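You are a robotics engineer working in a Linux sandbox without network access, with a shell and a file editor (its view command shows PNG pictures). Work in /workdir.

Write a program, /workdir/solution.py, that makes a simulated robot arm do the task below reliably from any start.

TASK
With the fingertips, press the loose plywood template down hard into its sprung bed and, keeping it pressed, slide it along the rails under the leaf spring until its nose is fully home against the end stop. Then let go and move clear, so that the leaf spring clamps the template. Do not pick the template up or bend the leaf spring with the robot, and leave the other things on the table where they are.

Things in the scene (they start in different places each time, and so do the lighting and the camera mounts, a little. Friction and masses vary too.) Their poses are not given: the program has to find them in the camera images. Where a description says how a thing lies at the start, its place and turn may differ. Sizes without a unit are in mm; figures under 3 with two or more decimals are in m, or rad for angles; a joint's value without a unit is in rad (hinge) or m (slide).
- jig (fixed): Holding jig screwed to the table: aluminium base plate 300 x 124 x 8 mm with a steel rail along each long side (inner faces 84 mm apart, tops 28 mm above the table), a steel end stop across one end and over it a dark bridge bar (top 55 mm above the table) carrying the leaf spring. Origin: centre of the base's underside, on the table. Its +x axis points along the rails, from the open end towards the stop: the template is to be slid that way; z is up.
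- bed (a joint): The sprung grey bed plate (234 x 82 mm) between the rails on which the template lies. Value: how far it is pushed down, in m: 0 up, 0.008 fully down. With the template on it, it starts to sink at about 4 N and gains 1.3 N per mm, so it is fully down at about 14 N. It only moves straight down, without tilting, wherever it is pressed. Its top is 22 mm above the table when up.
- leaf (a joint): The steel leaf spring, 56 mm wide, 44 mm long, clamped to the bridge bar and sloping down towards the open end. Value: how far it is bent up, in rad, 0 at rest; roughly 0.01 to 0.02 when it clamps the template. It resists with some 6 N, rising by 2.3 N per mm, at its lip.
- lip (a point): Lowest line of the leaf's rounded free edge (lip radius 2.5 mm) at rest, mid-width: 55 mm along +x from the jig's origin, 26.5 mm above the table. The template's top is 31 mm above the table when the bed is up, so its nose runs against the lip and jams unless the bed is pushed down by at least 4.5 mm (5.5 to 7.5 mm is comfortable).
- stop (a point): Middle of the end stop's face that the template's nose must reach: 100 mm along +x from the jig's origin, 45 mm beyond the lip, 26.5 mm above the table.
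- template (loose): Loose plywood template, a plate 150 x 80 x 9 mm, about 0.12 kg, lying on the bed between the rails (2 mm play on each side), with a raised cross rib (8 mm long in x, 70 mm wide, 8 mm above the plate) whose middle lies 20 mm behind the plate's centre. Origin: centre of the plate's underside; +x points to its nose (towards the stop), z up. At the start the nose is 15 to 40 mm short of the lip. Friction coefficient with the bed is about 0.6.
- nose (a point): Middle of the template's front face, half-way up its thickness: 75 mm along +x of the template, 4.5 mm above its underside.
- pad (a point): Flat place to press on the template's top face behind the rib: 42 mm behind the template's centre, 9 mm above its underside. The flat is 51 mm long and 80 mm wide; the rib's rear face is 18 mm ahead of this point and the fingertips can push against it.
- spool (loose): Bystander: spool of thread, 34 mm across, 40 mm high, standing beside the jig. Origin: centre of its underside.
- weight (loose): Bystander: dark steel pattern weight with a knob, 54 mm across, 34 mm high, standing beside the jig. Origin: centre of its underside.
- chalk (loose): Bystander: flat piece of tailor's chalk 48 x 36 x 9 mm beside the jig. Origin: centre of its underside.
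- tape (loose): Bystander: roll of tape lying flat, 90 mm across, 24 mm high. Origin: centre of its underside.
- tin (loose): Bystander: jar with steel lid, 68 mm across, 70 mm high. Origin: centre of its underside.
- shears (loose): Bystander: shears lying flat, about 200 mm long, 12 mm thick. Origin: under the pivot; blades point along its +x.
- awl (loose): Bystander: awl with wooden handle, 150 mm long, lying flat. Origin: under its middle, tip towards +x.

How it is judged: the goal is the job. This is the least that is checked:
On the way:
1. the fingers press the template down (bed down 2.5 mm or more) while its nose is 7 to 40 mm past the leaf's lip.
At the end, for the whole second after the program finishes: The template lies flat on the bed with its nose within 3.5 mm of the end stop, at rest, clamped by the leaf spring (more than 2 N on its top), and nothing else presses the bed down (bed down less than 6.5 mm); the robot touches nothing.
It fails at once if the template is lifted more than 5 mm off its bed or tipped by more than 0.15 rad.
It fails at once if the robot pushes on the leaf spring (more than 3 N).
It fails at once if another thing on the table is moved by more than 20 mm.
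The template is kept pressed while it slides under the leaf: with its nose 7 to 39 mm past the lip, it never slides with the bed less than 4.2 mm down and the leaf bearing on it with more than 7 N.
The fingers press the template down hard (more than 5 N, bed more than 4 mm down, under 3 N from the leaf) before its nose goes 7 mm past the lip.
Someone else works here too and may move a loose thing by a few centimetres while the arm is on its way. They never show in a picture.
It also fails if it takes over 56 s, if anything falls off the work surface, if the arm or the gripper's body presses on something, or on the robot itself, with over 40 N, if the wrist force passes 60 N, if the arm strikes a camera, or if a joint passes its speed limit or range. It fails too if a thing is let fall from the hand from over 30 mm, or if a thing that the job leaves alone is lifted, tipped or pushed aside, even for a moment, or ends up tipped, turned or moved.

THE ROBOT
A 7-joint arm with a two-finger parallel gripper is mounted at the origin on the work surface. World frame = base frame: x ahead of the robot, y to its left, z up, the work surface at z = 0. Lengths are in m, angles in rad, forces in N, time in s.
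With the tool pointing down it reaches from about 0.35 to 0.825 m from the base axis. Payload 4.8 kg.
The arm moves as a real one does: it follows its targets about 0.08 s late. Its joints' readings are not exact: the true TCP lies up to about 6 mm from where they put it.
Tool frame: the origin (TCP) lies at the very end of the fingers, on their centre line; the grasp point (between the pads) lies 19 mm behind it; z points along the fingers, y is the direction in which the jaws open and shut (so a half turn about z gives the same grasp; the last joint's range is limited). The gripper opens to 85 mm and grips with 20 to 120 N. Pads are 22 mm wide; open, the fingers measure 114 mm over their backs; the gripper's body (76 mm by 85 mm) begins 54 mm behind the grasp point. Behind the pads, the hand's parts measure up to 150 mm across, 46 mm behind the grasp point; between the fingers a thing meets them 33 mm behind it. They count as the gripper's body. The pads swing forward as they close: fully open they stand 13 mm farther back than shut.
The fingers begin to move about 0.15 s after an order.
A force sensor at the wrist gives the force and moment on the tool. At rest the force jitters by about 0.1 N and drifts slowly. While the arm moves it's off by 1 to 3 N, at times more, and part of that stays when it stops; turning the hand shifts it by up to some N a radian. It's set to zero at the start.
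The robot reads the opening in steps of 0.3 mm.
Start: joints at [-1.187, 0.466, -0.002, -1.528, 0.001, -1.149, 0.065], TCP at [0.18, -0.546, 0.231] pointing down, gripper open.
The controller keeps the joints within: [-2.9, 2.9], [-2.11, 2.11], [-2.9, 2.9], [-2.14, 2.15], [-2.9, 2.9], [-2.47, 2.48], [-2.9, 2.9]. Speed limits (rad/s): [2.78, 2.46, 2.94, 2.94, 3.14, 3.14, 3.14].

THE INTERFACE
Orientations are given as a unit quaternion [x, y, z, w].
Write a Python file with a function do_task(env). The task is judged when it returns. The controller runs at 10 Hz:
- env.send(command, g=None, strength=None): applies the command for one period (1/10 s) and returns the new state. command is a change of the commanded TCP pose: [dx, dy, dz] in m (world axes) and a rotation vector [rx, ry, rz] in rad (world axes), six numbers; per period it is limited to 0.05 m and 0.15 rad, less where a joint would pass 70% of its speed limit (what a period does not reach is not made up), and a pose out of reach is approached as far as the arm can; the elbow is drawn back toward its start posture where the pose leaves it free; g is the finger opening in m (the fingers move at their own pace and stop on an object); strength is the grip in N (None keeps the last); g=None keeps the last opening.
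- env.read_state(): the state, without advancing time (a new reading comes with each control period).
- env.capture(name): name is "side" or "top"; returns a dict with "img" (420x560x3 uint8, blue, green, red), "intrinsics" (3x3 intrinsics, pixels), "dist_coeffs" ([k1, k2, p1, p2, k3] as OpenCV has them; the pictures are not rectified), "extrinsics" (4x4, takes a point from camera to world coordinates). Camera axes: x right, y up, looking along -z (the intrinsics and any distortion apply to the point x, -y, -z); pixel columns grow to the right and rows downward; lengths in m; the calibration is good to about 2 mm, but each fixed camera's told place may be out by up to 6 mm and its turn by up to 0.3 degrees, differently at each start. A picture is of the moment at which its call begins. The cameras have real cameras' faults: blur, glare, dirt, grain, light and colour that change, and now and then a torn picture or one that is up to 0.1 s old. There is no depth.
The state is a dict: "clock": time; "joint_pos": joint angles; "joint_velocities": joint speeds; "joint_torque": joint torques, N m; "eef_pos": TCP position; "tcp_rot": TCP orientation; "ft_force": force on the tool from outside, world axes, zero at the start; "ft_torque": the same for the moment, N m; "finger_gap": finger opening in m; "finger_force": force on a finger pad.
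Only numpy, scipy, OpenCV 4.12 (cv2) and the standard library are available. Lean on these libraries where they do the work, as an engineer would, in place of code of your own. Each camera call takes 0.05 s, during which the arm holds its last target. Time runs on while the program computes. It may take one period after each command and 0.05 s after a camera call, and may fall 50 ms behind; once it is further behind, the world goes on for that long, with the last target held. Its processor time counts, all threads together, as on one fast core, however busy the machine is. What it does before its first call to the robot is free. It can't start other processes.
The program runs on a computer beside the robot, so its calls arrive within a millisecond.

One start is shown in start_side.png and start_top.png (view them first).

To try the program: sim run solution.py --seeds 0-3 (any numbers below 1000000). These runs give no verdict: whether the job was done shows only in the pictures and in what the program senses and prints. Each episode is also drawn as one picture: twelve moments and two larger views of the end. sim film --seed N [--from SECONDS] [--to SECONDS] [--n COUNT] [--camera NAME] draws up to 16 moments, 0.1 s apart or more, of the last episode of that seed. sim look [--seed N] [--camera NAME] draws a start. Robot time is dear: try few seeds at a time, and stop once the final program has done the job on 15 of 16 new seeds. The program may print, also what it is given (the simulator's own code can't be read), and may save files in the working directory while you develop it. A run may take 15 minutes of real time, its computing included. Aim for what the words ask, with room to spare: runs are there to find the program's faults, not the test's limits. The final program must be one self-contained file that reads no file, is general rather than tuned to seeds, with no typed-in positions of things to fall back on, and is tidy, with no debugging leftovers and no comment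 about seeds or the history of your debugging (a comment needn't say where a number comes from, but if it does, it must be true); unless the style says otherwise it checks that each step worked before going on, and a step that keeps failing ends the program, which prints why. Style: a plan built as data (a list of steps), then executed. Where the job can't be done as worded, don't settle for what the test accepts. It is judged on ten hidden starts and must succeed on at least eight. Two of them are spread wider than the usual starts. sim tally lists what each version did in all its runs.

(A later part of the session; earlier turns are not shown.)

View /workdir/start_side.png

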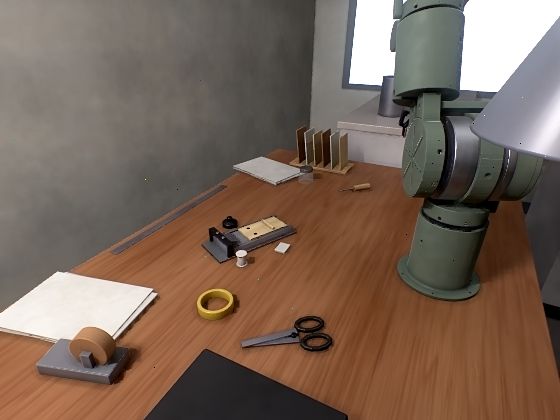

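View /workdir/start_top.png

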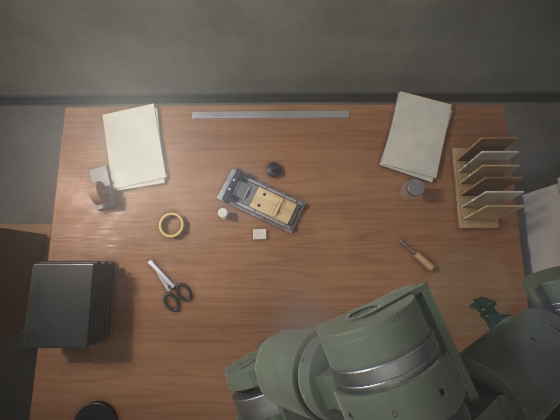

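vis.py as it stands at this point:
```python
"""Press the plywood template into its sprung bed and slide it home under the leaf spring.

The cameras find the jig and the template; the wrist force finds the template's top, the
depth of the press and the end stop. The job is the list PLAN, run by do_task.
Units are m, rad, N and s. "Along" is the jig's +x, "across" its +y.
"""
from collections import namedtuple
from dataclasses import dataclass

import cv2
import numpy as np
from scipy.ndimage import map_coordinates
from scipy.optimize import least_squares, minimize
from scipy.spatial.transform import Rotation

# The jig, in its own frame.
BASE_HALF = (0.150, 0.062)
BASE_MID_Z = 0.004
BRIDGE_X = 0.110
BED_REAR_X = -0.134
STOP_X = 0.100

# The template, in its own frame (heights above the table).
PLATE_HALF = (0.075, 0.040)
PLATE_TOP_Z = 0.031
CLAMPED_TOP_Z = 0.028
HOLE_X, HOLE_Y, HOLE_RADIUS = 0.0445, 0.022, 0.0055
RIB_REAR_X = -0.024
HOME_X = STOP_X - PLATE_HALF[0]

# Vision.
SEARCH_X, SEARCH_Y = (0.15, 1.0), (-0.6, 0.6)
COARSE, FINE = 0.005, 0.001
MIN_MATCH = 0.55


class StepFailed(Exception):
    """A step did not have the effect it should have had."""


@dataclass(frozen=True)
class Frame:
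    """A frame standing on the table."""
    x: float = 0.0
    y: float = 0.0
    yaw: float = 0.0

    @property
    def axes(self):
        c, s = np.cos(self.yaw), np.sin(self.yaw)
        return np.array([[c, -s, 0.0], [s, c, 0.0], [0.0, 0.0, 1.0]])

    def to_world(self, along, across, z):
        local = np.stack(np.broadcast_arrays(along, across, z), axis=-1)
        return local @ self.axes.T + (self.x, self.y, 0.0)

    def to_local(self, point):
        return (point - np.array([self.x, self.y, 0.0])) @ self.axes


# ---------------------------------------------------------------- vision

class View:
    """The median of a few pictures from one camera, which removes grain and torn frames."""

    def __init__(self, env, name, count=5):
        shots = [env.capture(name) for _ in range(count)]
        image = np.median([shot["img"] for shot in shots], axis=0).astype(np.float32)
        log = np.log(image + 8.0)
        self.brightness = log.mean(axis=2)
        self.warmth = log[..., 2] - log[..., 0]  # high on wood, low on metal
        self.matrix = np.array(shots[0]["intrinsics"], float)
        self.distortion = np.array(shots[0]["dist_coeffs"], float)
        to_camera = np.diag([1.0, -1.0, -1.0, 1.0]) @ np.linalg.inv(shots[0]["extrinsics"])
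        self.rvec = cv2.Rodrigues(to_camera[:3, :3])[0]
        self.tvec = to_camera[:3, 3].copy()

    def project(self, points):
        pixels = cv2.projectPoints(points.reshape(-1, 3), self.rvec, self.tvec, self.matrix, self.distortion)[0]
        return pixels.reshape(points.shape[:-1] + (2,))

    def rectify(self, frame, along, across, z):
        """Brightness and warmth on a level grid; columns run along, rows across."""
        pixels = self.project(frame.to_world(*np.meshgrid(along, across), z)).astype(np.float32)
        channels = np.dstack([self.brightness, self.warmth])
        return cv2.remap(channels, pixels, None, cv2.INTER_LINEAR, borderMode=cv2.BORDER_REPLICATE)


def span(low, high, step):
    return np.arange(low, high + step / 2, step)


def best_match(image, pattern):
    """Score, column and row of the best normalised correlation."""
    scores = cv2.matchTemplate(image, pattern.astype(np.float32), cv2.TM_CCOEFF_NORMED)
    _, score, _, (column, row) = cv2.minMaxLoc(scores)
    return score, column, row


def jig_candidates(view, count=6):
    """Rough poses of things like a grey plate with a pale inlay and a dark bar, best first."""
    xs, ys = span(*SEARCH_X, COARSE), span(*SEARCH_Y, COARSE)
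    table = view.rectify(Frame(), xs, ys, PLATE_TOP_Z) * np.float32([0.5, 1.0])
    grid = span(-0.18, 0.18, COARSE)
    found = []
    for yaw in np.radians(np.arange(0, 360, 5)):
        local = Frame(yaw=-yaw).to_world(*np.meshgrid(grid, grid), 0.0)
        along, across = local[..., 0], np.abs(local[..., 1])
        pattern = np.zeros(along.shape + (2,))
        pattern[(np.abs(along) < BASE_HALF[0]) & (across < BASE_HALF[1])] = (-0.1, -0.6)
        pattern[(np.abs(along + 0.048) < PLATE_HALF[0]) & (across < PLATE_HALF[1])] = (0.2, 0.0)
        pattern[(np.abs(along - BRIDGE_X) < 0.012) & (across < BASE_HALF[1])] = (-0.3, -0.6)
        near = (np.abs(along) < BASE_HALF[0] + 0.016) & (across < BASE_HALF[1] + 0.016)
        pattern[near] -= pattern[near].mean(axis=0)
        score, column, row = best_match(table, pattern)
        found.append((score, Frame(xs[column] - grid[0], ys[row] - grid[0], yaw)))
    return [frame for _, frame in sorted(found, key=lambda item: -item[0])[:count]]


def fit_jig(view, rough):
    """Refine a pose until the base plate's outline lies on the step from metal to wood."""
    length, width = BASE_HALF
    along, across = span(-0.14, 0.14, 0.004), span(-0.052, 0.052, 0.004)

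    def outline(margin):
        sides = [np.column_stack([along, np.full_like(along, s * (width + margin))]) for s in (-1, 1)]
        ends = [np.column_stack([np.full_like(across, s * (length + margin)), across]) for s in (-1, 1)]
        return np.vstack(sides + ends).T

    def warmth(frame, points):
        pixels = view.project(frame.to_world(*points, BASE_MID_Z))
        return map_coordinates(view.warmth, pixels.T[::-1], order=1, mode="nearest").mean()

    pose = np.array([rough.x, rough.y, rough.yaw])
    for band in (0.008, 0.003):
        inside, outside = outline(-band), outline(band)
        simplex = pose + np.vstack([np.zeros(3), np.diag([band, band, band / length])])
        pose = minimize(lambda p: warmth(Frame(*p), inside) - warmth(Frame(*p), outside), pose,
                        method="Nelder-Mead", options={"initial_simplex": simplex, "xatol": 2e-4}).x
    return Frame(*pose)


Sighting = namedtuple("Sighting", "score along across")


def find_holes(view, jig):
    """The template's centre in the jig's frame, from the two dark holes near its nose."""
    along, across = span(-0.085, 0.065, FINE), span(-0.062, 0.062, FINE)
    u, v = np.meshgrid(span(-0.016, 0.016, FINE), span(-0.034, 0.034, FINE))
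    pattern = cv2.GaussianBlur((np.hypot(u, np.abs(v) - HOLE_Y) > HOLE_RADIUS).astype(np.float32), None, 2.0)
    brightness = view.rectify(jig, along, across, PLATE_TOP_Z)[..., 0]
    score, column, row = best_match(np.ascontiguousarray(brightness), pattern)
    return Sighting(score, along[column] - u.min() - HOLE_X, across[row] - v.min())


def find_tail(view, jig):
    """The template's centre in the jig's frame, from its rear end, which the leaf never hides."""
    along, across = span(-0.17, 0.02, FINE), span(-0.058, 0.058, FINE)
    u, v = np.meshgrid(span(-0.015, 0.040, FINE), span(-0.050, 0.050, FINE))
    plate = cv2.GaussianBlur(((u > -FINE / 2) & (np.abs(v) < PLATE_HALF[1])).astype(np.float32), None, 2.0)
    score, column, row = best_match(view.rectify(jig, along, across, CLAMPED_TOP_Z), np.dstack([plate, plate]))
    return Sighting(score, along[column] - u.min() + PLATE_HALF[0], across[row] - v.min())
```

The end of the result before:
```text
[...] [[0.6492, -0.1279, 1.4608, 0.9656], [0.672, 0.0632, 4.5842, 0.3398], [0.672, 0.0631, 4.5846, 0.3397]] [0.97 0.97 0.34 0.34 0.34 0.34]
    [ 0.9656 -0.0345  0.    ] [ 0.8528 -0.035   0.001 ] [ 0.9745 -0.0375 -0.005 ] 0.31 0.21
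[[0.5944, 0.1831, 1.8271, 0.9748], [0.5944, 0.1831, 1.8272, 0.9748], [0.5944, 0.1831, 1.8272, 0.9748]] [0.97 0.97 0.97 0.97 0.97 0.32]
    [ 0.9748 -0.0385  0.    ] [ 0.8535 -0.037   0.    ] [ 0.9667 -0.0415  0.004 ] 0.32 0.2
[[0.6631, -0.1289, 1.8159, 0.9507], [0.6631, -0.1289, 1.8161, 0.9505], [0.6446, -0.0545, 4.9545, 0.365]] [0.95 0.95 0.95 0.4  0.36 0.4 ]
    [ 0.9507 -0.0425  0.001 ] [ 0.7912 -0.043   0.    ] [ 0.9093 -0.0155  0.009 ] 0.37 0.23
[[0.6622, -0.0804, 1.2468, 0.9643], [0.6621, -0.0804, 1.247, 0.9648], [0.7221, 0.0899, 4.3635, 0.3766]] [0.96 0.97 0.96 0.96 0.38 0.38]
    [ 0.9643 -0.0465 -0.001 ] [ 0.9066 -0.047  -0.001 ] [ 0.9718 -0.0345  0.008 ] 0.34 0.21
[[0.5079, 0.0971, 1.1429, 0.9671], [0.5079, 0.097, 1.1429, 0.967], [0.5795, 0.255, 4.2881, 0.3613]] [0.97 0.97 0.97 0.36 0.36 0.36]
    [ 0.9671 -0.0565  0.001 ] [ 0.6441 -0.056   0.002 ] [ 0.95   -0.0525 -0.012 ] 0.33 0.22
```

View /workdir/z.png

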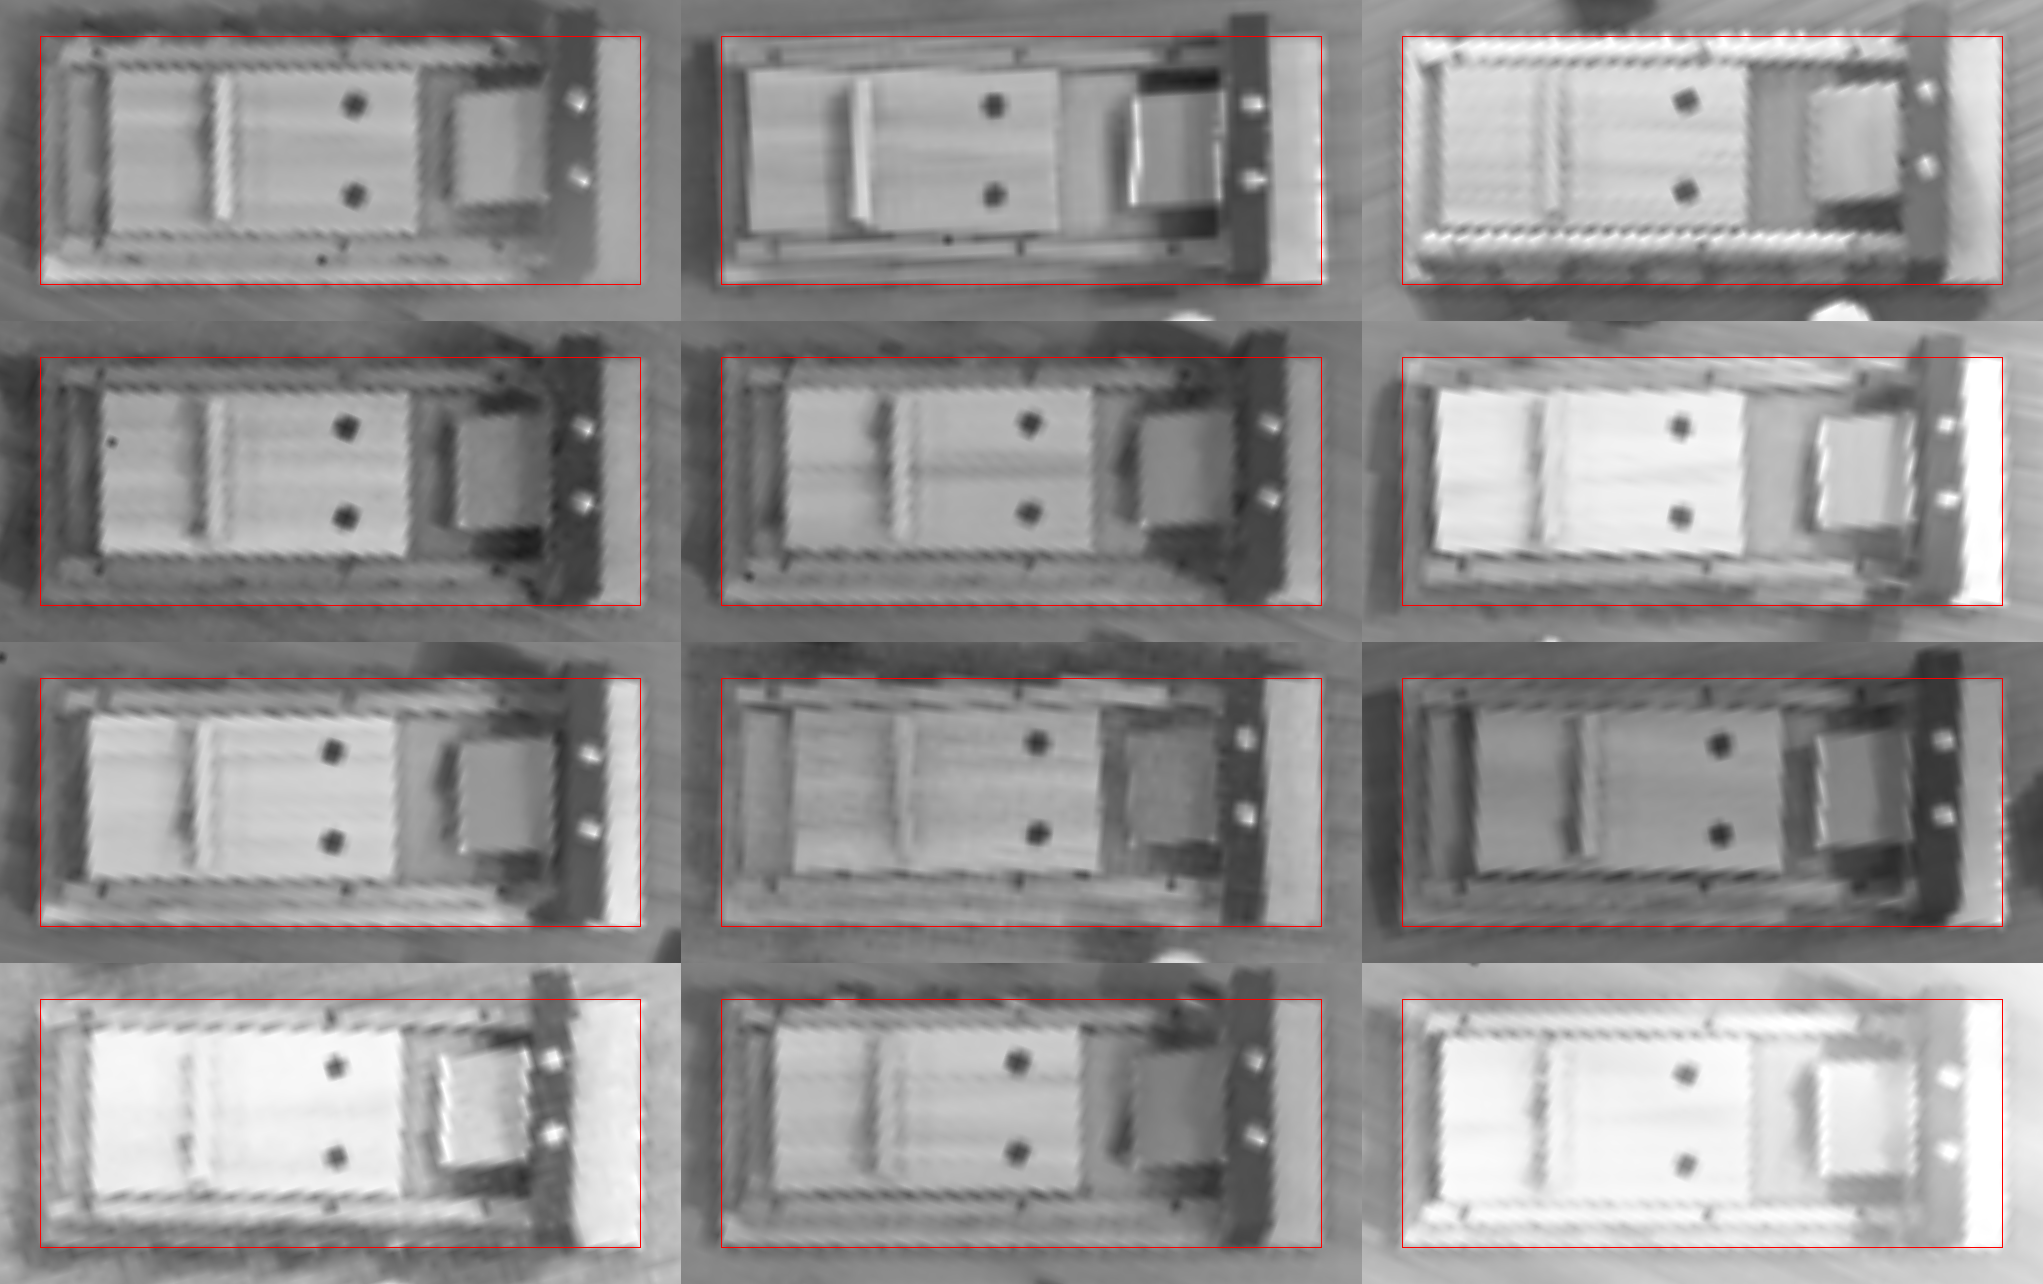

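```bash
cd /workdir; sed -i 's/span(-0.085, 0.065, FINE), span(-0.062, 0.062, FINE)/span(-0.110, 0.075, FINE), span(-0.070, 0.070, FINE)/' vis.py
cat > mot.py <<'E'


# ---------------------------------------------------------------- arm

PERIOD = 0.1

class Arm:
    """Keeps the commanded pose of the downward-pointing tool, and the force sensor's zero."""

    def __init__(self, env):
        self.env = env
        self.state = env.read_state()
        self.target = self.position
        self.rotation = Rotation.from_quat(self.state["tcp_rot"])
        self.force_zero = np.zeros(3)

    @property
    def position(self):
        return np.array(self.state["eef_pos"])

    @property
    def force(self):
        return np.array(self.state["ft_force"]) - self.force_zero

    @property
    def heading(self):
        tool_x = self.rotation.apply([1.0, 0.0, 0.0])
        return np.arctan2(tool_x[1], tool_x[0])

    def shift(self, delta, turn=(0.0, 0.0, 0.0)):
        """One control period, with the fingers shut."""
        self.state = self.env.send(np.concatenate([delta, turn]), g=0.0)
        self.target = self.target + delta
        self.rotation = Rotation.from_rotvec(turn) * self.rotation

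    def hold(self, periods):
        """Stand still; returns the mean force over the last few periods."""
        forces = []
        for _ in range(periods):
            self.shift(np.zeros(3))
            forces.append(self.force)
        return np.mean(forces[-3:], axis=0)

    def tare(self):
        self.force_zero = self.force_zero + self.hold(4)

    def move(self, goal, heading=None, speed=0.25):
        heading = self.heading if heading is None else heading
        def polar(p):
            return np.array([np.hypot(p[0], p[1]), np.arctan2(p[1], p[0]), p[2]])
        start, end, first = polar(self.target), polar(goal), self.rotation
        turn = (Rotation.from_euler("xz", [np.pi, heading]) * first.inv()).as_rotvec()
        duration = max(np.linalg.norm(goal - self.target) / speed, (np.linalg.norm(turn) + abs(end[1]-start[1])) / 0.9, 0.5)
        for phase in np.linspace(0, np.pi, int(np.ceil(duration / PERIOD)) + 1)[1:]:
            share = (1 - np.cos(phase)) / 2
            radius, azimuth, z = start + share * (end - start)
            point = np.array([radius * np.cos(azimuth), radius * np.sin(azimuth), z])
            self.shift(point - self.target, (Rotation.from_rotvec(share * turn) * first * self.rotation.inv()).as_rotvec())
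        self.hold(2)


def do_task(env):
    arm=Arm(env)
    top,side=View(env,'top'),View(env,'side')
    jig,seen=max(((j,find_holes(top,j)) for j in (fit_jig(top,c) for c in jig_candidates(top))),key=lambda a:a[1].score)
    s0=find_holes(side,jig)
    print(jig,seen,s0)
    home=arm.target.copy();h0=arm.heading
    az=np.arctan2(jig.y,jig.x)
    heading=az+(jig.yaw-az+np.pi/2)%np.pi-np.pi/2
    arm.move(jig.to_world(seen.along-.052,0,.16),heading)
    arm.move(jig.to_world(seen.along-.052,0,.055),speed=.12)
    print(arm.position-arm.target)
    s1=find_holes(View(env,'side'),jig);print(s1,find_holes(View(env,'top'),jig))
    arm.tare()
    env.jig=jig
    while arm.force[2]<20 and arm.target[2]>.010: arm.shift(np.array([0,0,-.001 if arm.force[2]<2 else -.0005]))
    arm.hold(5)
    while arm.force[2]>12.5: arm.shift(np.array([0,0,.0003]))
    arm.hold(5)
    while arm.force@jig.axes[:,0]>-22 and jig.to_local(arm.target)[0]<.005: arm.shift(jig.axes[:,0]*(.002 if jig.to_local(arm.target)[0]<-.04 else .001))
    arm.hold(5)
    while arm.force@jig.axes[:,0]<-3: arm.shift(jig.axes[:,0]*-.0003)
    arm.hold(3)
    for _ in range(12):arm.shift(np.array([0,0,.001])-jig.axes[:,0]*.0001)
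    arm.move(arm.target+(0,0,.15),speed=.12)
    arm.move(home,h0)
    top=View(env,'top');print(find_tail(top,jig),fit_jig(top,jig))
E
cat > wrap.py <<'E'


_task=do_task
def do_task(env):
    import pickle,time
    class W:
        def __init__(s):s.log=[];s.shots=[];s.jig=None
        def send(s,c,g=None,strength=None):
            r=env.send(c,g=g,strength=strength);s.log.append((np.array(c),r));return r
        def read_state(s):return env.read_state()
        def capture(s,n):
            r=env.capture(n);s.shots.append((n,env.read_state()['clock'],r));return r
    w=W()
    try:_task(w)
    finally:
        n='/workdir/data/r%d.pkl'%time.time_ns();print(n)
        pickle.dump(dict(log=w.log,shots=w.shots),open(n,'wb'))
E
cat vis.py mot.py wrap.py > dev.py; sim run dev.py --seeds 0
```

```text
seed 0: ran (30.37 s, 0.52 s of it while the program computed)
  peaks (forces smoothed over 0.04 s; joint_speed as a share of its limit): {'wrist_N': 34.56, 'joint_speed': 0.16}
  printed:
    Frame(x=np.float64(0.5891434996801399), y=np.float64(-0.0747800793364163), yaw=np.float64(1.1305367624388762)) Sighting(score=0.9790849089622498, along=np.float64(-0.03849999999999991), across=np.float64(0.0010000000000000286)) Sighting(score=0.9470692873001099, along=np.float64(-0.033499999999999905), across=np.float64(0.017000000000000043))
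    [-0.00184545 -0.00025211 -0.00188088]
    Sighting(score=0.9487649202346802, along=np.float64(-0.033499999999999905), across=np.float64(0.017000000000000043)) Sighting(score=0.41508451104164124, along=np.float64(0.003500000000000128), across=np.float64(-0.025999999999999995))
    Sighting(score=0.8581542372703552, along=np.float64(0.02700000000000008), across=np.float64(-0.001999999999999995)) Frame(x=np.float64(0.58910892853713), y=np.float64(-0.07481056831629625), yaw=np.float64(1.1302547084945207))
    /workdir/data/r1799220128678484249.pkl
seed 0 drawn, picture: /workdir/pics/film_13_0.png
1 run
```

View /workdir/pics/film_13_0.png

```bash
cd /workdir; cat > l.py <<'E'
import pickle,sys,glob
from vis import *
np.set_printoptions(precision=1,suppress=True,linewidth=200,floatmode='fixed')
d=pickle.load(open(sys.argv[1],'rb'))
class Env:
    def capture(s,n):return [x[2] for x in d['shots'] if x[0]==n][0]
top=View(Env(),'top');jig=max((fit_jig(top,c) for c in jig_candidates(top)),key=lambda j:find_holes(top,j).score)
t=d['log'][0][1]['eef_pos'].copy()
for c,s in d['log']:
    t=t+c[:3]
    if s['eef_pos'][2]<float(sys.argv[2]):print('%.1f'%s['clock'],jig.to_local(t)*1e3,jig.to_local(s['eef_pos'])*1e3,s['ft_force']@jig.axes,'%.1f'%(s['finger_gap']*1e3))
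E
python3 l.py $(ls data/r*|tail -1) .06
```

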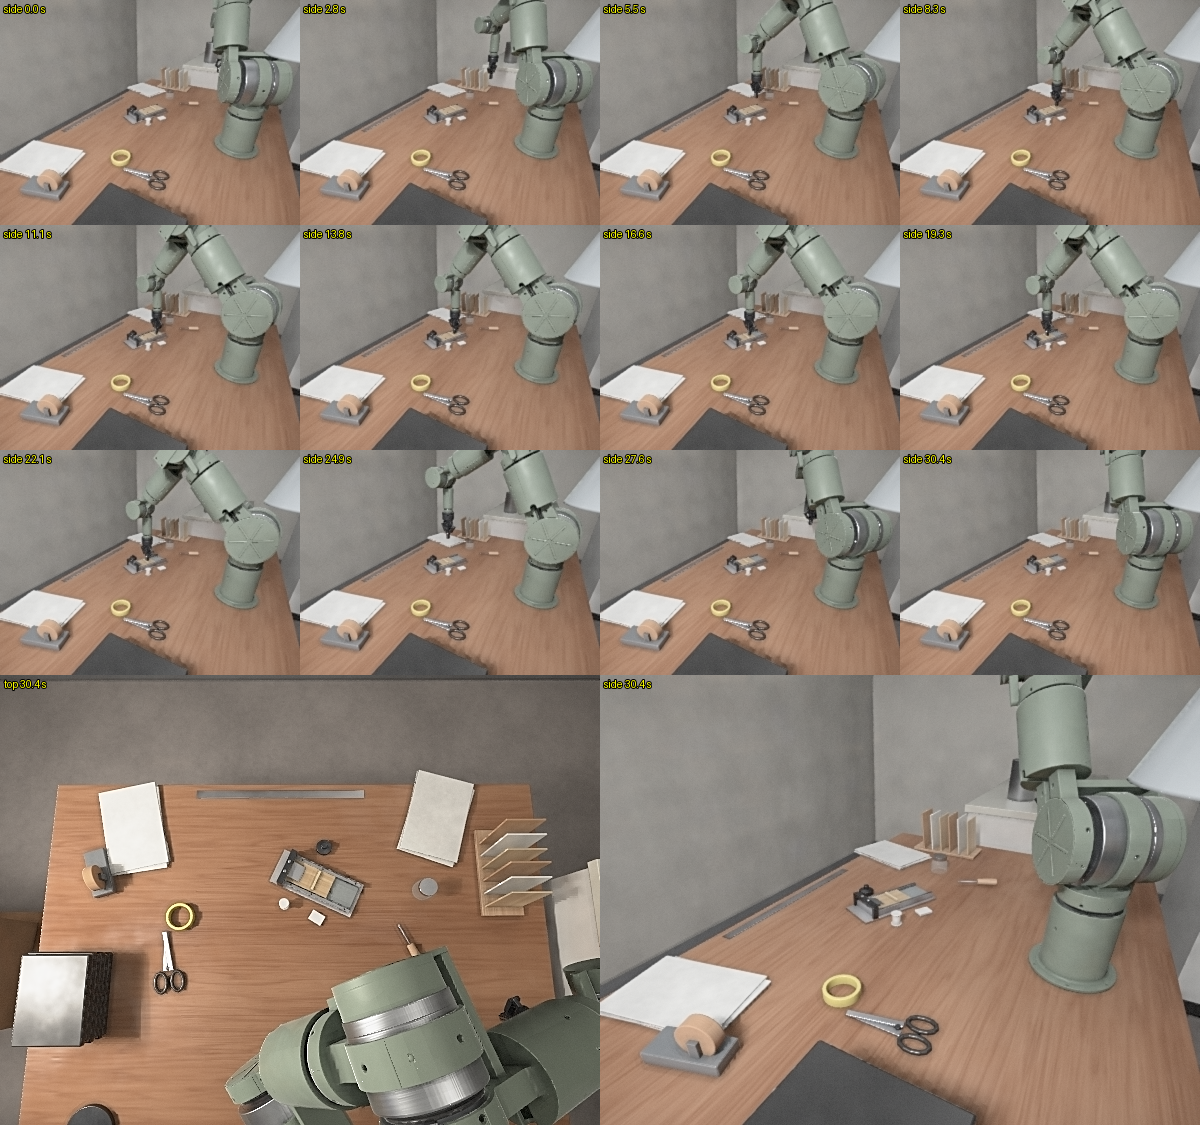

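```text
5.9 [-90.5  -0.0  55.0] [-90.5   0.1  54.7] [-9.1  1.2 -0.8] 0.0
6.0 [-90.5  -0.0  55.0] [-91.6   0.2  53.1] [-9.3  0.7  0.2] 0.0
6.1 [-90.5  -0.0  55.0] [-91.5   1.5  53.1] [-8.7  1.2 -0.1] 0.0
6.7 [-90.5  -0.0  55.0] [-90.8   1.0  55.4] [-8.6  1.1 -0.2] 0.0
6.8 [-90.5  -0.0  55.0] [-90.1  -0.6  56.6] [-9.0  1.5 -0.1] 0.0
6.9 [-90.5  -0.0  55.0] [-90.7  -1.8  57.7] [-9.0  1.3 -0.1] 0.0
7.0 [-90.5  -0.0  55.0] [-90.7  -2.1  58.5] [-9.1  1.5  0.1] 0.0
7.1 [-90.5  -0.0  54.0] [-90.4  -2.1  58.4] [-9.0  1.4  0.1] 0.0
7.2 [-90.5  -0.0  53.0] [-90.6  -1.2  56.6] [-8.6  1.2  0.6] 0.0
7.3 [-90.5  -0.0  52.0] [-91.0   0.3  54.0] [-8.8  1.3 -0.4] 0.0
7.4 [-90.5  -0.0  51.0] [-91.0   0.5  51.9] [-9.1  1.1 -0.1] 0.0
7.5 [-90.5  -0.0  50.0] [-91.0   0.4  50.7] [-9.0  1.2 -0.2] 0.0
7.6 [-90.5  -0.0  49.0] [-90.9   0.0  50.1] [-8.7  1.0 -0.1] 0.0
7.7 [-90.5  -0.0  48.0] [-90.8  -0.3  49.6] [-8.7  1.1 -0.1] 0.0
7.8 [-90.5  -0.0  47.0] [-90.8  -0.4  48.7] [-8.6  1.2 -0.1] 0.0
7.9 [-90.5  -0.0  46.0] [-90.8  -0.4  47.6] [-8.8  0.9  0.2] 0.0
8.0 [-90.5  -0.0  45.0] [-90.8  -0.3  46.4] [-9.0  1.3 -0.1] 0.0
8.1 [-90.5  -0.0  44.0] [-90.8  -0.2  45.3] [-8.7  1.1 -0.2] 0.0
8.2 [-90.5  -0.0  43.0] [-90.8  -0.2  44.3] [-9.0  1.3 -0.1] 0.0
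8.3 [-90.5  -0.0  42.0] [-90.8  -0.3  43.4] [-9.1  1.1  0.0] 0.0
8.4 [-90.5  -0.0  41.0] [-90.8  -0.3  42.4] [-9.4  1.2  0.1] 0.0
8.5 [-90.5  -0.0  40.0] [-90.8  -0.3  41.4] [-9.0  1.4  0.2] 0.0
8.6 [-90.5  -0.0  39.0] [-90.8  -0.3  40.4] [-8.9  1.3  0.1] 0.0
8.7 [-90.5  -0.0  38.0] [-90.8  -0.3  39.4] [-9.3  1.2 -0.2] 0.0
8.8 [-90.5  -0.0  37.0] [-90.8  -0.3  38.4] [-8.7  1.0 -0.1] 0.0
8.9 [-90.5  -0.0  36.0] [-90.8  -0.3  37.4] [-9.0  1.3 -0.2] 0.0
9.0 [-90.5  -0.0  35.0] [-90.8  -0.3  36.4] [-9.3  1.3 -0.0] 0.0
9.1 [-90.5  -0.0  34.0] [-90.8  -0.3  35.4] [-9.4  1.6 -0.1] 0.0
9.2 [-90.5  -0.0  33.0] [-90.8  -0.3  34.4] [-8.9  1.2  0.0] 0.0
9.3 [-90.5  -0.0  32.0] [-90.8  -0.3  33.5] [-8.8  2.4  5.0] -0.0
9.4 [-90.5  -0.0  31.5] [-90.8  -0.3  32.6] [-8.3  2.1  5.7] -0.0
9.5 [-90.5  -0.0  31.0] [-90.8  -0.4  32.1] [-8.7  2.4  6.3] -0.0
9.6 [-90.5  -0.0  30.5] [-90.8  -0.4  31.7] [-8.6  2.8  6.7] -0.0
9.7 [-90.5  -0.0  30.0] [-90.8  -0.4  31.3] [-8.9  3.0  7.4] -0.0
9.8 [-90.5  -0.0  29.5] [-90.8  -0.4  30.8] [-8.9  3.1  8.0] -0.0
9.9 [-90.5  -0.0  29.0] [-90.8  -0.4  30.3] [-8.8  3.5  8.7] -0.0
10.0 [-90.5  -0.0  28.5] [-90.8  -0.4  29.9] [-8.9  3.6  9.4] -0.0
10.1 [-90.5  -0.0  28.0] [-90.8  -0.4  29.4] [-8.4  3.8  9.9] -0.0
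10.2 [-90.5  -0.0  27.5] [-90.8  -0.4  28.9] [-8.2  4.0 10.5] -0.0
10.3 [-90.5  -0.0  27.0] [-90.8  -0.4  28.4] [-8.5  4.2 11.0] -0.0
10.4 [-90.5  -0.0  26.5] [-90.8  -0.4  28.0] [-8.6  4.1 11.7] -0.0
10.5 [-90.5  -0.0  26.0] [-90.8  -0.4  27.5] [-8.2  4.4 12.2] -0.0
10.6 [-90.5  -0.0  25.5] [-90.8  -0.4  27.0] [-8.2  4.7 12.9] -0.0
10.7 [-90.5  -0.0  25.0] [-90.8  -0.4  26.5] [-8.3  4.5 13.7] -0.0
10.8 [-90.5  -0.0  24.5] [-90.8  -0.4  26.1] [-8.4  5.1 14.4] -0.0
10.9 [-90.5  -0.0  24.0] [-90.8  -0.5  25.8] [-7.0  8.8 30.7] -0.0
11.0 [-90.5  -0.0  24.0] [-90.8  -0.5  25.8] [-7.0 11.2 33.8] -0.0
11.1 [-90.5  -0.0  24.0] [-90.8  -0.5  25.8] [-7.5 10.2 29.5] -0.0
11.2 [-90.5  -0.0  24.0] [-90.8  -0.5  25.8] [-7.6 10.2 28.9] -0.0
11.3 [-90.5  -0.0  24.0] [-90.8  -0.5  25.8] [-7.6 11.1 30.5] -0.0
11.4 [-90.5  -0.0  24.0] [-90.8  -0.6  25.8] [-7.6 11.7 31.1] -0.0
11.5 [-90.5  -0.0  24.3] [-90.8  -0.6  25.8] [-7.8 11.9 29.6] -0.0
11.6 [-90.5  -0.0  24.6] [-90.8  -0.7  25.9] [-8.7  7.6 18.9] -0.0
11.7 [-90.5  -0.0  24.9] [-90.8  -0.8  26.0] [-8.9  6.1 14.2] -0.0
11.8 [-90.5  -0.0  25.2] [-90.8  -0.9  26.1] [-9.1  6.0 14.1] -0.0
11.9 [-90.5  -0.0  25.5] [-90.8  -1.1  26.2] [-9.2  5.9 13.7] -0.0
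12.0 [-90.5  -0.0  25.8] [-90.8  -1.2  26.4] [-9.2  5.5 13.4] -0.0
12.1 [-90.5  -0.0  26.1] [-90.8  -1.4  26.6] [-9.3  5.5 13.1] -0.0
12.2 [-90.5  -0.0  26.4] [-90.8  -1.6  26.7] [-9.4  5.4 12.9] -0.0
12.3 [-90.5  -0.0  26.7] [-90.8  -1.7  26.9] [-9.5  5.4 12.8] -0.0
12.4 [-90.5  -0.0  27.0] [-90.7  -1.9  27.0] [-9.5  5.4 12.6] -0.0
12.5 [-90.5  -0.0  27.3] [-90.7  -2.0  27.2] [-9.7  5.4 12.4] -0.0
12.6 [-90.5  -0.0  27.3] [-90.7  -2.2  27.3] [-9.5  5.2 12.2] -0.0
12.7 [-90.5  -0.0  27.3] [-90.7  -2.3  27.4] [-9.6  4.9 12.3] -0.0
12.8 [-90.5  -0.0  27.3] [-90.7  -2.4  27.5] [-9.3  4.9 12.1] -0.0
12.9 [-90.5  -0.0  27.3] [-90.6  -2.4  27.6] [-9.6  5.2 11.9] -0.0
13.0 [-90.5  -0.0  27.3] [-90.6  -2.5  27.7] [-9.7  4.4 12.0] -0.0
13.1 [-88.5  -0.0  27.3] [-90.4  -2.7  27.9] [-12.0   2.9  11.7] -0.0
13.2 [-86.5  -0.0  27.3] [-88.9  -3.1  28.3] [-12.4   5.2  11.0] -0.0
13.3 [-84.5  -0.0  27.3] [-87.0  -3.2  28.6] [-13.8   4.6  10.5] -0.0
13.4 [-82.5  -0.0  27.3] [-85.0  -3.2  28.6] [-14.0   4.5  10.8] -0.0
13.5 [-80.5  -0.0  27.3] [-82.7  -3.2  28.4] [-13.6   4.6  11.1] -0.0
13.6 [-78.5  -0.0  27.3] [-80.8  -3.2  28.4] [-13.8   4.4  10.9] -0.0
13.7 [-76.5  -0.0  27.3] [-78.8  -3.1  28.4] [-14.1   4.2  10.9] -0.0
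13.8 [-74.5  -0.0  27.3] [-76.8  -3.1  28.4] [-13.8   4.2  10.8] -0.0
13.9 [-72.5  -0.0  27.3] [-74.7  -3.1  28.4] [-13.9   4.8  11.2] -0.0
14.0 [-70.5  -0.0  27.3] [-72.7  -3.1  28.4] [-14.2   5.3  11.4] -0.0
14.1 [-68.5  -0.0  27.3] [-70.7  -3.1  28.4] [-13.5   4.9  11.1] -0.0
14.2 [-66.5  -0.0  27.3] [-68.7  -3.1  28.4] [-13.7   4.8  11.0] -0.0
14.3 [-64.5  -0.0  27.3] [-66.7  -3.1  28.4] [-14.0   4.8  10.8] -0.0
14.4 [-62.5  -0.0  27.3] [-64.7  -3.0  28.4] [-14.0   4.7  11.0] -0.0
14.5 [-60.5  -0.0  27.3] [-62.7  -3.0  28.3] [-14.2   4.7  10.9] -0.0
14.6 [-58.5  -0.0  27.3] [-60.7  -3.0  28.3] [-14.2   4.9  10.9] -0.0
14.7 [-56.5  -0.0  27.3] [-58.7  -3.0  28.3] [-14.1   5.0  10.8] -0.0
14.8 [-54.5  -0.0  27.3] [-56.7  -3.0  28.3] [-14.1   5.0  11.0] -0.0
14.9 [-52.5  -0.0  27.3] [-54.7  -3.0  28.3] [-14.3   5.2  10.9] -0.0
15.0 [-50.5  -0.0  27.3] [-52.7  -2.9  28.3] [-14.1   5.3  11.3] -0.0
15.1 [-48.5  -0.0  27.3] [-50.7  -2.9  28.3] [-14.2   5.4  11.3] -0.0
15.2 [-46.5  -0.0  27.3] [-48.7  -2.9  28.3] [-14.3   5.6  11.0] -0.0
15.3 [-44.5  -0.0  27.3] [-46.7  -2.9  28.3] [-14.3   5.3  11.0] -0.0
15.4 [-42.5  -0.0  27.3] [-44.7  -2.9  28.3] [-14.3   5.2  10.9] -0.0
15.5 [-40.5  -0.0  27.3] [-42.7  -2.9  28.3] [-14.0   5.5  11.3] -0.0
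15.6 [-38.5  -0.0  27.3] [-40.7  -2.9  28.3] [-14.6   5.2  11.1] -0.0
15.7 [-37.5  -0.0  27.3] [-38.9  -2.8  28.3] [-13.9   5.0  10.9] -0.0
15.8 [-36.5  -0.0  27.3] [-37.8  -2.8  28.3] [-13.8   5.1  11.2] -0.0
15.9 [-35.5  -0.0  27.3] [-36.9  -2.8  28.3] [-14.1   5.7  11.1] -0.0
16.0 [-34.5  -0.0  27.3] [-36.0  -2.8  28.3] [-14.0   5.8  11.0] -0.0
16.1 [-33.5  -0.0  27.3] [-35.0  -2.8  28.3] [-14.2   5.6  11.2] -0.0
16.2 [-32.5  -0.0  27.3] [-34.0  -2.8  28.3] [-14.2   5.9  11.1] -0.0
16.3 [-31.5  -0.0  27.3] [-33.1  -2.8  28.3] [-14.3   5.8  11.2] -0.0
16.4 [-30.5  -0.0  27.3] [-32.1  -2.8  28.3] [-14.5   5.9  11.3] -0.0
16.5 [-29.5  -0.0  27.3] [-31.1  -2.8  28.3] [-14.4   5.8  11.2] -0.0
16.6 [-28.5  -0.0  27.3] [-30.1  -2.8  28.3] [-14.3   5.8  11.0] -0.0
16.7 [-27.5  -0.0  27.3] [-29.2  -2.8  28.3] [-14.2   6.1  11.2] -0.0
16.8 [-26.5  -0.0  27.3] [-28.2  -2.8  28.3] [-14.1   6.1  11.0] -0.0
16.9 [-25.5  -0.0  27.3] [-27.2  -2.7  28.3] [-14.3   5.8  11.2] -0.0
17.0 [-24.5  -0.0  27.3] [-26.3  -2.7  28.3] [-14.7   5.8  11.0] -0.0
17.1 [-23.5  -0.0  27.3] [-25.4  -2.7  28.3] [-19.4   3.8  10.7] -0.0
17.2 [-22.5  -0.0  27.3] [-24.6  -2.9  28.3] [-19.9   4.7  11.9] -0.0
17.3 [-21.5  -0.0  27.3] [-23.8  -3.1  28.3] [-19.8   2.5  10.4] -0.0
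17.4 [-20.5  -0.0  27.3] [-22.7  -3.2  28.4] [-18.6   2.3   8.8] -0.0
17.5 [-19.5  -0.0  27.3] [-21.7  -3.2  28.4] [-18.8   1.9   8.8] -0.0
17.6 [-18.5  -0.0  27.3] [-20.7  -3.3  28.4] [-18.7   1.9   8.4] -0.0
17.7 [-17.5  -0.0  27.3] [-19.8  -3.3  28.4] [-18.5   2.0   8.6] -0.0
17.8 [-16.5  -0.0  27.3] [-18.8  -3.3  28.4] [-18.3   1.9   8.9] -0.0
17.9 [-15.5  -0.0  27.3] [-17.9  -3.3  28.5] [-18.0   1.6   8.9] -0.0
18.0 [-14.5  -0.0  27.3] [-16.9  -3.3  28.5] [-18.1   1.5   9.2] -0.0
18.1 [-13.5  -0.0  27.3] [-16.0  -3.4  28.5] [-18.2   1.3   9.1] -0.0
18.2 [-12.5  -0.0  27.3] [-15.1  -3.4  28.5] [-18.3   1.3   8.9] -0.0
18.3 [-11.5  -0.0  27.3] [-14.1  -3.4  28.5] [-18.5   1.4   9.0] -0.0
18.4 [-10.5  -0.0  27.3] [-13.2  -3.4  28.5] [-18.6   1.2   9.2] -0.0
18.5 [-9.5 -0.0 27.3] [-12.3  -3.4  28.5] [-18.6   1.2   9.2] -0.0
18.6 [-8.5 -0.0 27.3] [-11.3  -3.4  28.5] [-18.5   1.5   9.4] -0.0
18.7 [-7.5 -0.0 27.3] [-10.4  -3.4  28.5] [-18.3   1.3   8.8] -0.0
18.8 [-6.5 -0.0 27.3] [-9.5 -3.4 28.5] [-18.3   1.5   9.0] -0.0
18.9 [-5.5 -0.0 27.3] [-9.2 -3.3 28.5] [-34.3  -2.4  10.5] 0.0
19.0 [-5.5 -0.0 27.3] [-9.1 -3.3 28.5] [-37.5  -2.5  12.8] 0.0
19.1 [-5.5 -0.0 27.3] [-9.1 -3.3 28.5] [-37.6  -2.4  13.2] 0.0
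19.2 [-5.5 -0.0 27.3] [-9.1 -3.3 28.5] [-37.5  -2.4  13.1] 0.0
19.3 [-5.5 -0.0 27.3] [-9.1 -3.3 28.5] [-37.5  -2.4  13.1] 0.0
19.4 [-5.5 -0.0 27.3] [-9.1 -3.3 28.5] [-37.6  -2.3  13.0] 0.0
19.5 [-5.8 -0.0 27.3] [-9.1 -3.3 28.5] [-37.5  -2.4  13.2] 0.0
19.6 [-6.1 -0.0 27.3] [-9.1 -3.3 28.5] [-37.5  -2.5  13.2] 0.0
19.7 [-6.4 -0.0 27.3] [-9.1 -3.3 28.5] [-37.4  -2.3  13.1] 0.0
19.8 [-6.7 -0.0 27.3] [-9.1 -3.3 28.5] [-37.4  -2.4  13.0] 0.0
19.9 [-7.0 -0.0 27.3] [-9.1 -3.3 28.5] [-37.5  -2.4  13.2] 0.0
20.0 [-7.3 -0.0 27.3] [-9.1 -3.3 28.5] [-37.5  -2.4  13.2] 0.0
20.1 [-7.6 -0.0 27.3] [-9.1 -3.3 28.5] [-37.5  -2.5  13.2] 0.0
20.2 [-7.9 -0.0 27.3] [-9.1 -3.3 28.5] [-37.4  -2.5  13.1] 0.0
20.3 [-8.2 -0.0 27.3] [-9.1 -3.3 28.5] [-37.4  -2.4  13.2] 0.0
20.4 [-8.5 -0.0 27.3] [-9.1 -3.3 28.5] [-37.4  -2.5  13.2] 0.0
20.5 [-8.8 -0.0 27.3] [-9.1 -3.3 28.5] [-37.5  -2.6  13.1] 0.0
20.6 [-9.1 -0.0 27.3] [-9.1 -3.3 28.5] [-37.4  -2.7  13.1] 0.0
20.7 [-9.4 -0.0 27.3] [-9.1 -3.3 28.5] [-37.4  -2.9  12.9] 0.0
20.8 [-9.7 -0.0 27.3] [-9.1 -3.3 28.5] [-37.4  -3.0  13.0] 0.0
20.9 [-10.0  -0.0  27.3] [-9.1 -3.3 28.5] [-37.5  -3.0  13.1] 0.0
21.0 [-10.3  -0.0  27.3] [-9.1 -3.3 28.5] [-35.8  -2.6  13.2] 0.0
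21.1 [-10.6  -0.0  27.3] [-9.2 -3.3 28.5] [-27.0   0.1  13.7] -0.0
21.2 [-10.9  -0.0  27.3] [-9.2 -3.3 28.5] [-25.2   0.6  13.7] -0.0
21.3 [-11.2  -0.0  27.3] [-9.3 -3.3 28.5] [-21.6   1.6  14.0] -0.0
21.4 [-11.5  -0.0  27.3] [-9.3 -3.4 28.5] [-18.4   2.6  13.8] -0.0
21.5 [-11.8  -0.0  27.3] [-9.3 -3.4 28.5] [-15.0   3.4  12.8] -0.0
21.6 [-12.1  -0.0  27.3] [-9.4 -3.4 28.5] [-12.0   4.0  12.2] -0.0
21.7 [-12.4  -0.0  27.3] [-9.4 -3.4 28.5] [-8.6  4.7 11.4] -0.0
21.8 [-12.4  -0.0  27.3] [-9.4 -3.4 28.5] [-7.2  5.0 11.3] -0.0
21.9 [-12.4  -0.0  27.3] [-9.4 -3.4 28.5] [-7.3  4.9 11.3] -0.0
22.0 [-12.4  -0.0  27.3] [-9.4 -3.4 28.5] [-7.1  4.9 11.3] -0.0
22.1 [-12.5  -0.0  28.3] [-9.4 -3.4 28.5] [-7.2  4.9 11.3] -0.0
22.2 [-12.6  -0.0  29.3] [-9.4 -3.4 28.5] [-7.2  5.0 11.3] -0.0
22.3 [-12.7  -0.0  30.3] [-9.4 -3.4 28.5] [-7.2  4.9 11.3] -0.0
22.4 [-12.8  -0.0  31.3] [-9.4 -3.4 28.6] [-5.7  0.5 10.9] -0.0
22.5 [-12.9  -0.0  32.3] [-9.4 -3.3 29.3] [-5.6 -0.7  9.7] -0.0
22.6 [-13.0  -0.0  33.3] [-9.7 -3.1 30.3] [-8.5  0.4  0.4] 0.0
22.7 [-13.1  -0.0  34.3] [-11.1  -2.1  31.7] [-9.3  1.4 -0.1] 0.0
22.8 [-13.2  -0.0  35.3] [-11.6  -2.3  33.8] [-8.9  1.4  0.1] 0.0
22.9 [-13.3  -0.0  36.3] [-11.7  -2.8  36.3] [-8.5  1.1 -0.2] 0.0
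23.0 [-13.4  -0.0  37.3] [-11.9  -3.1  38.4] [-8.9  1.2 -0.0] 0.0
23.1 [-13.5  -0.0  38.3] [-12.5  -1.9  39.2] [-9.4  1.3  0.2] 0.0
23.2 [-13.6  -0.0  39.3] [-13.3  -0.8  39.5] [-8.9  1.5 -0.2] 0.0
23.3 [-13.6  -0.0  41.5] [-13.8  -0.3  40.2] [-8.9  1.6 -0.1] 0.0
23.4 [-13.6  -0.0  47.9] [-14.3   1.0  42.2] [-8.8  1.3 -0.5] 0.0
23.5 [-13.6  -0.0  58.2] [-15.1   3.2  47.8] [-9.0  1.2 -0.3] 0.0
23.6 [-13.6  -0.0  71.7] [-16.0   5.7  58.1] [-8.6  1.1 -0.9] 0.0
```

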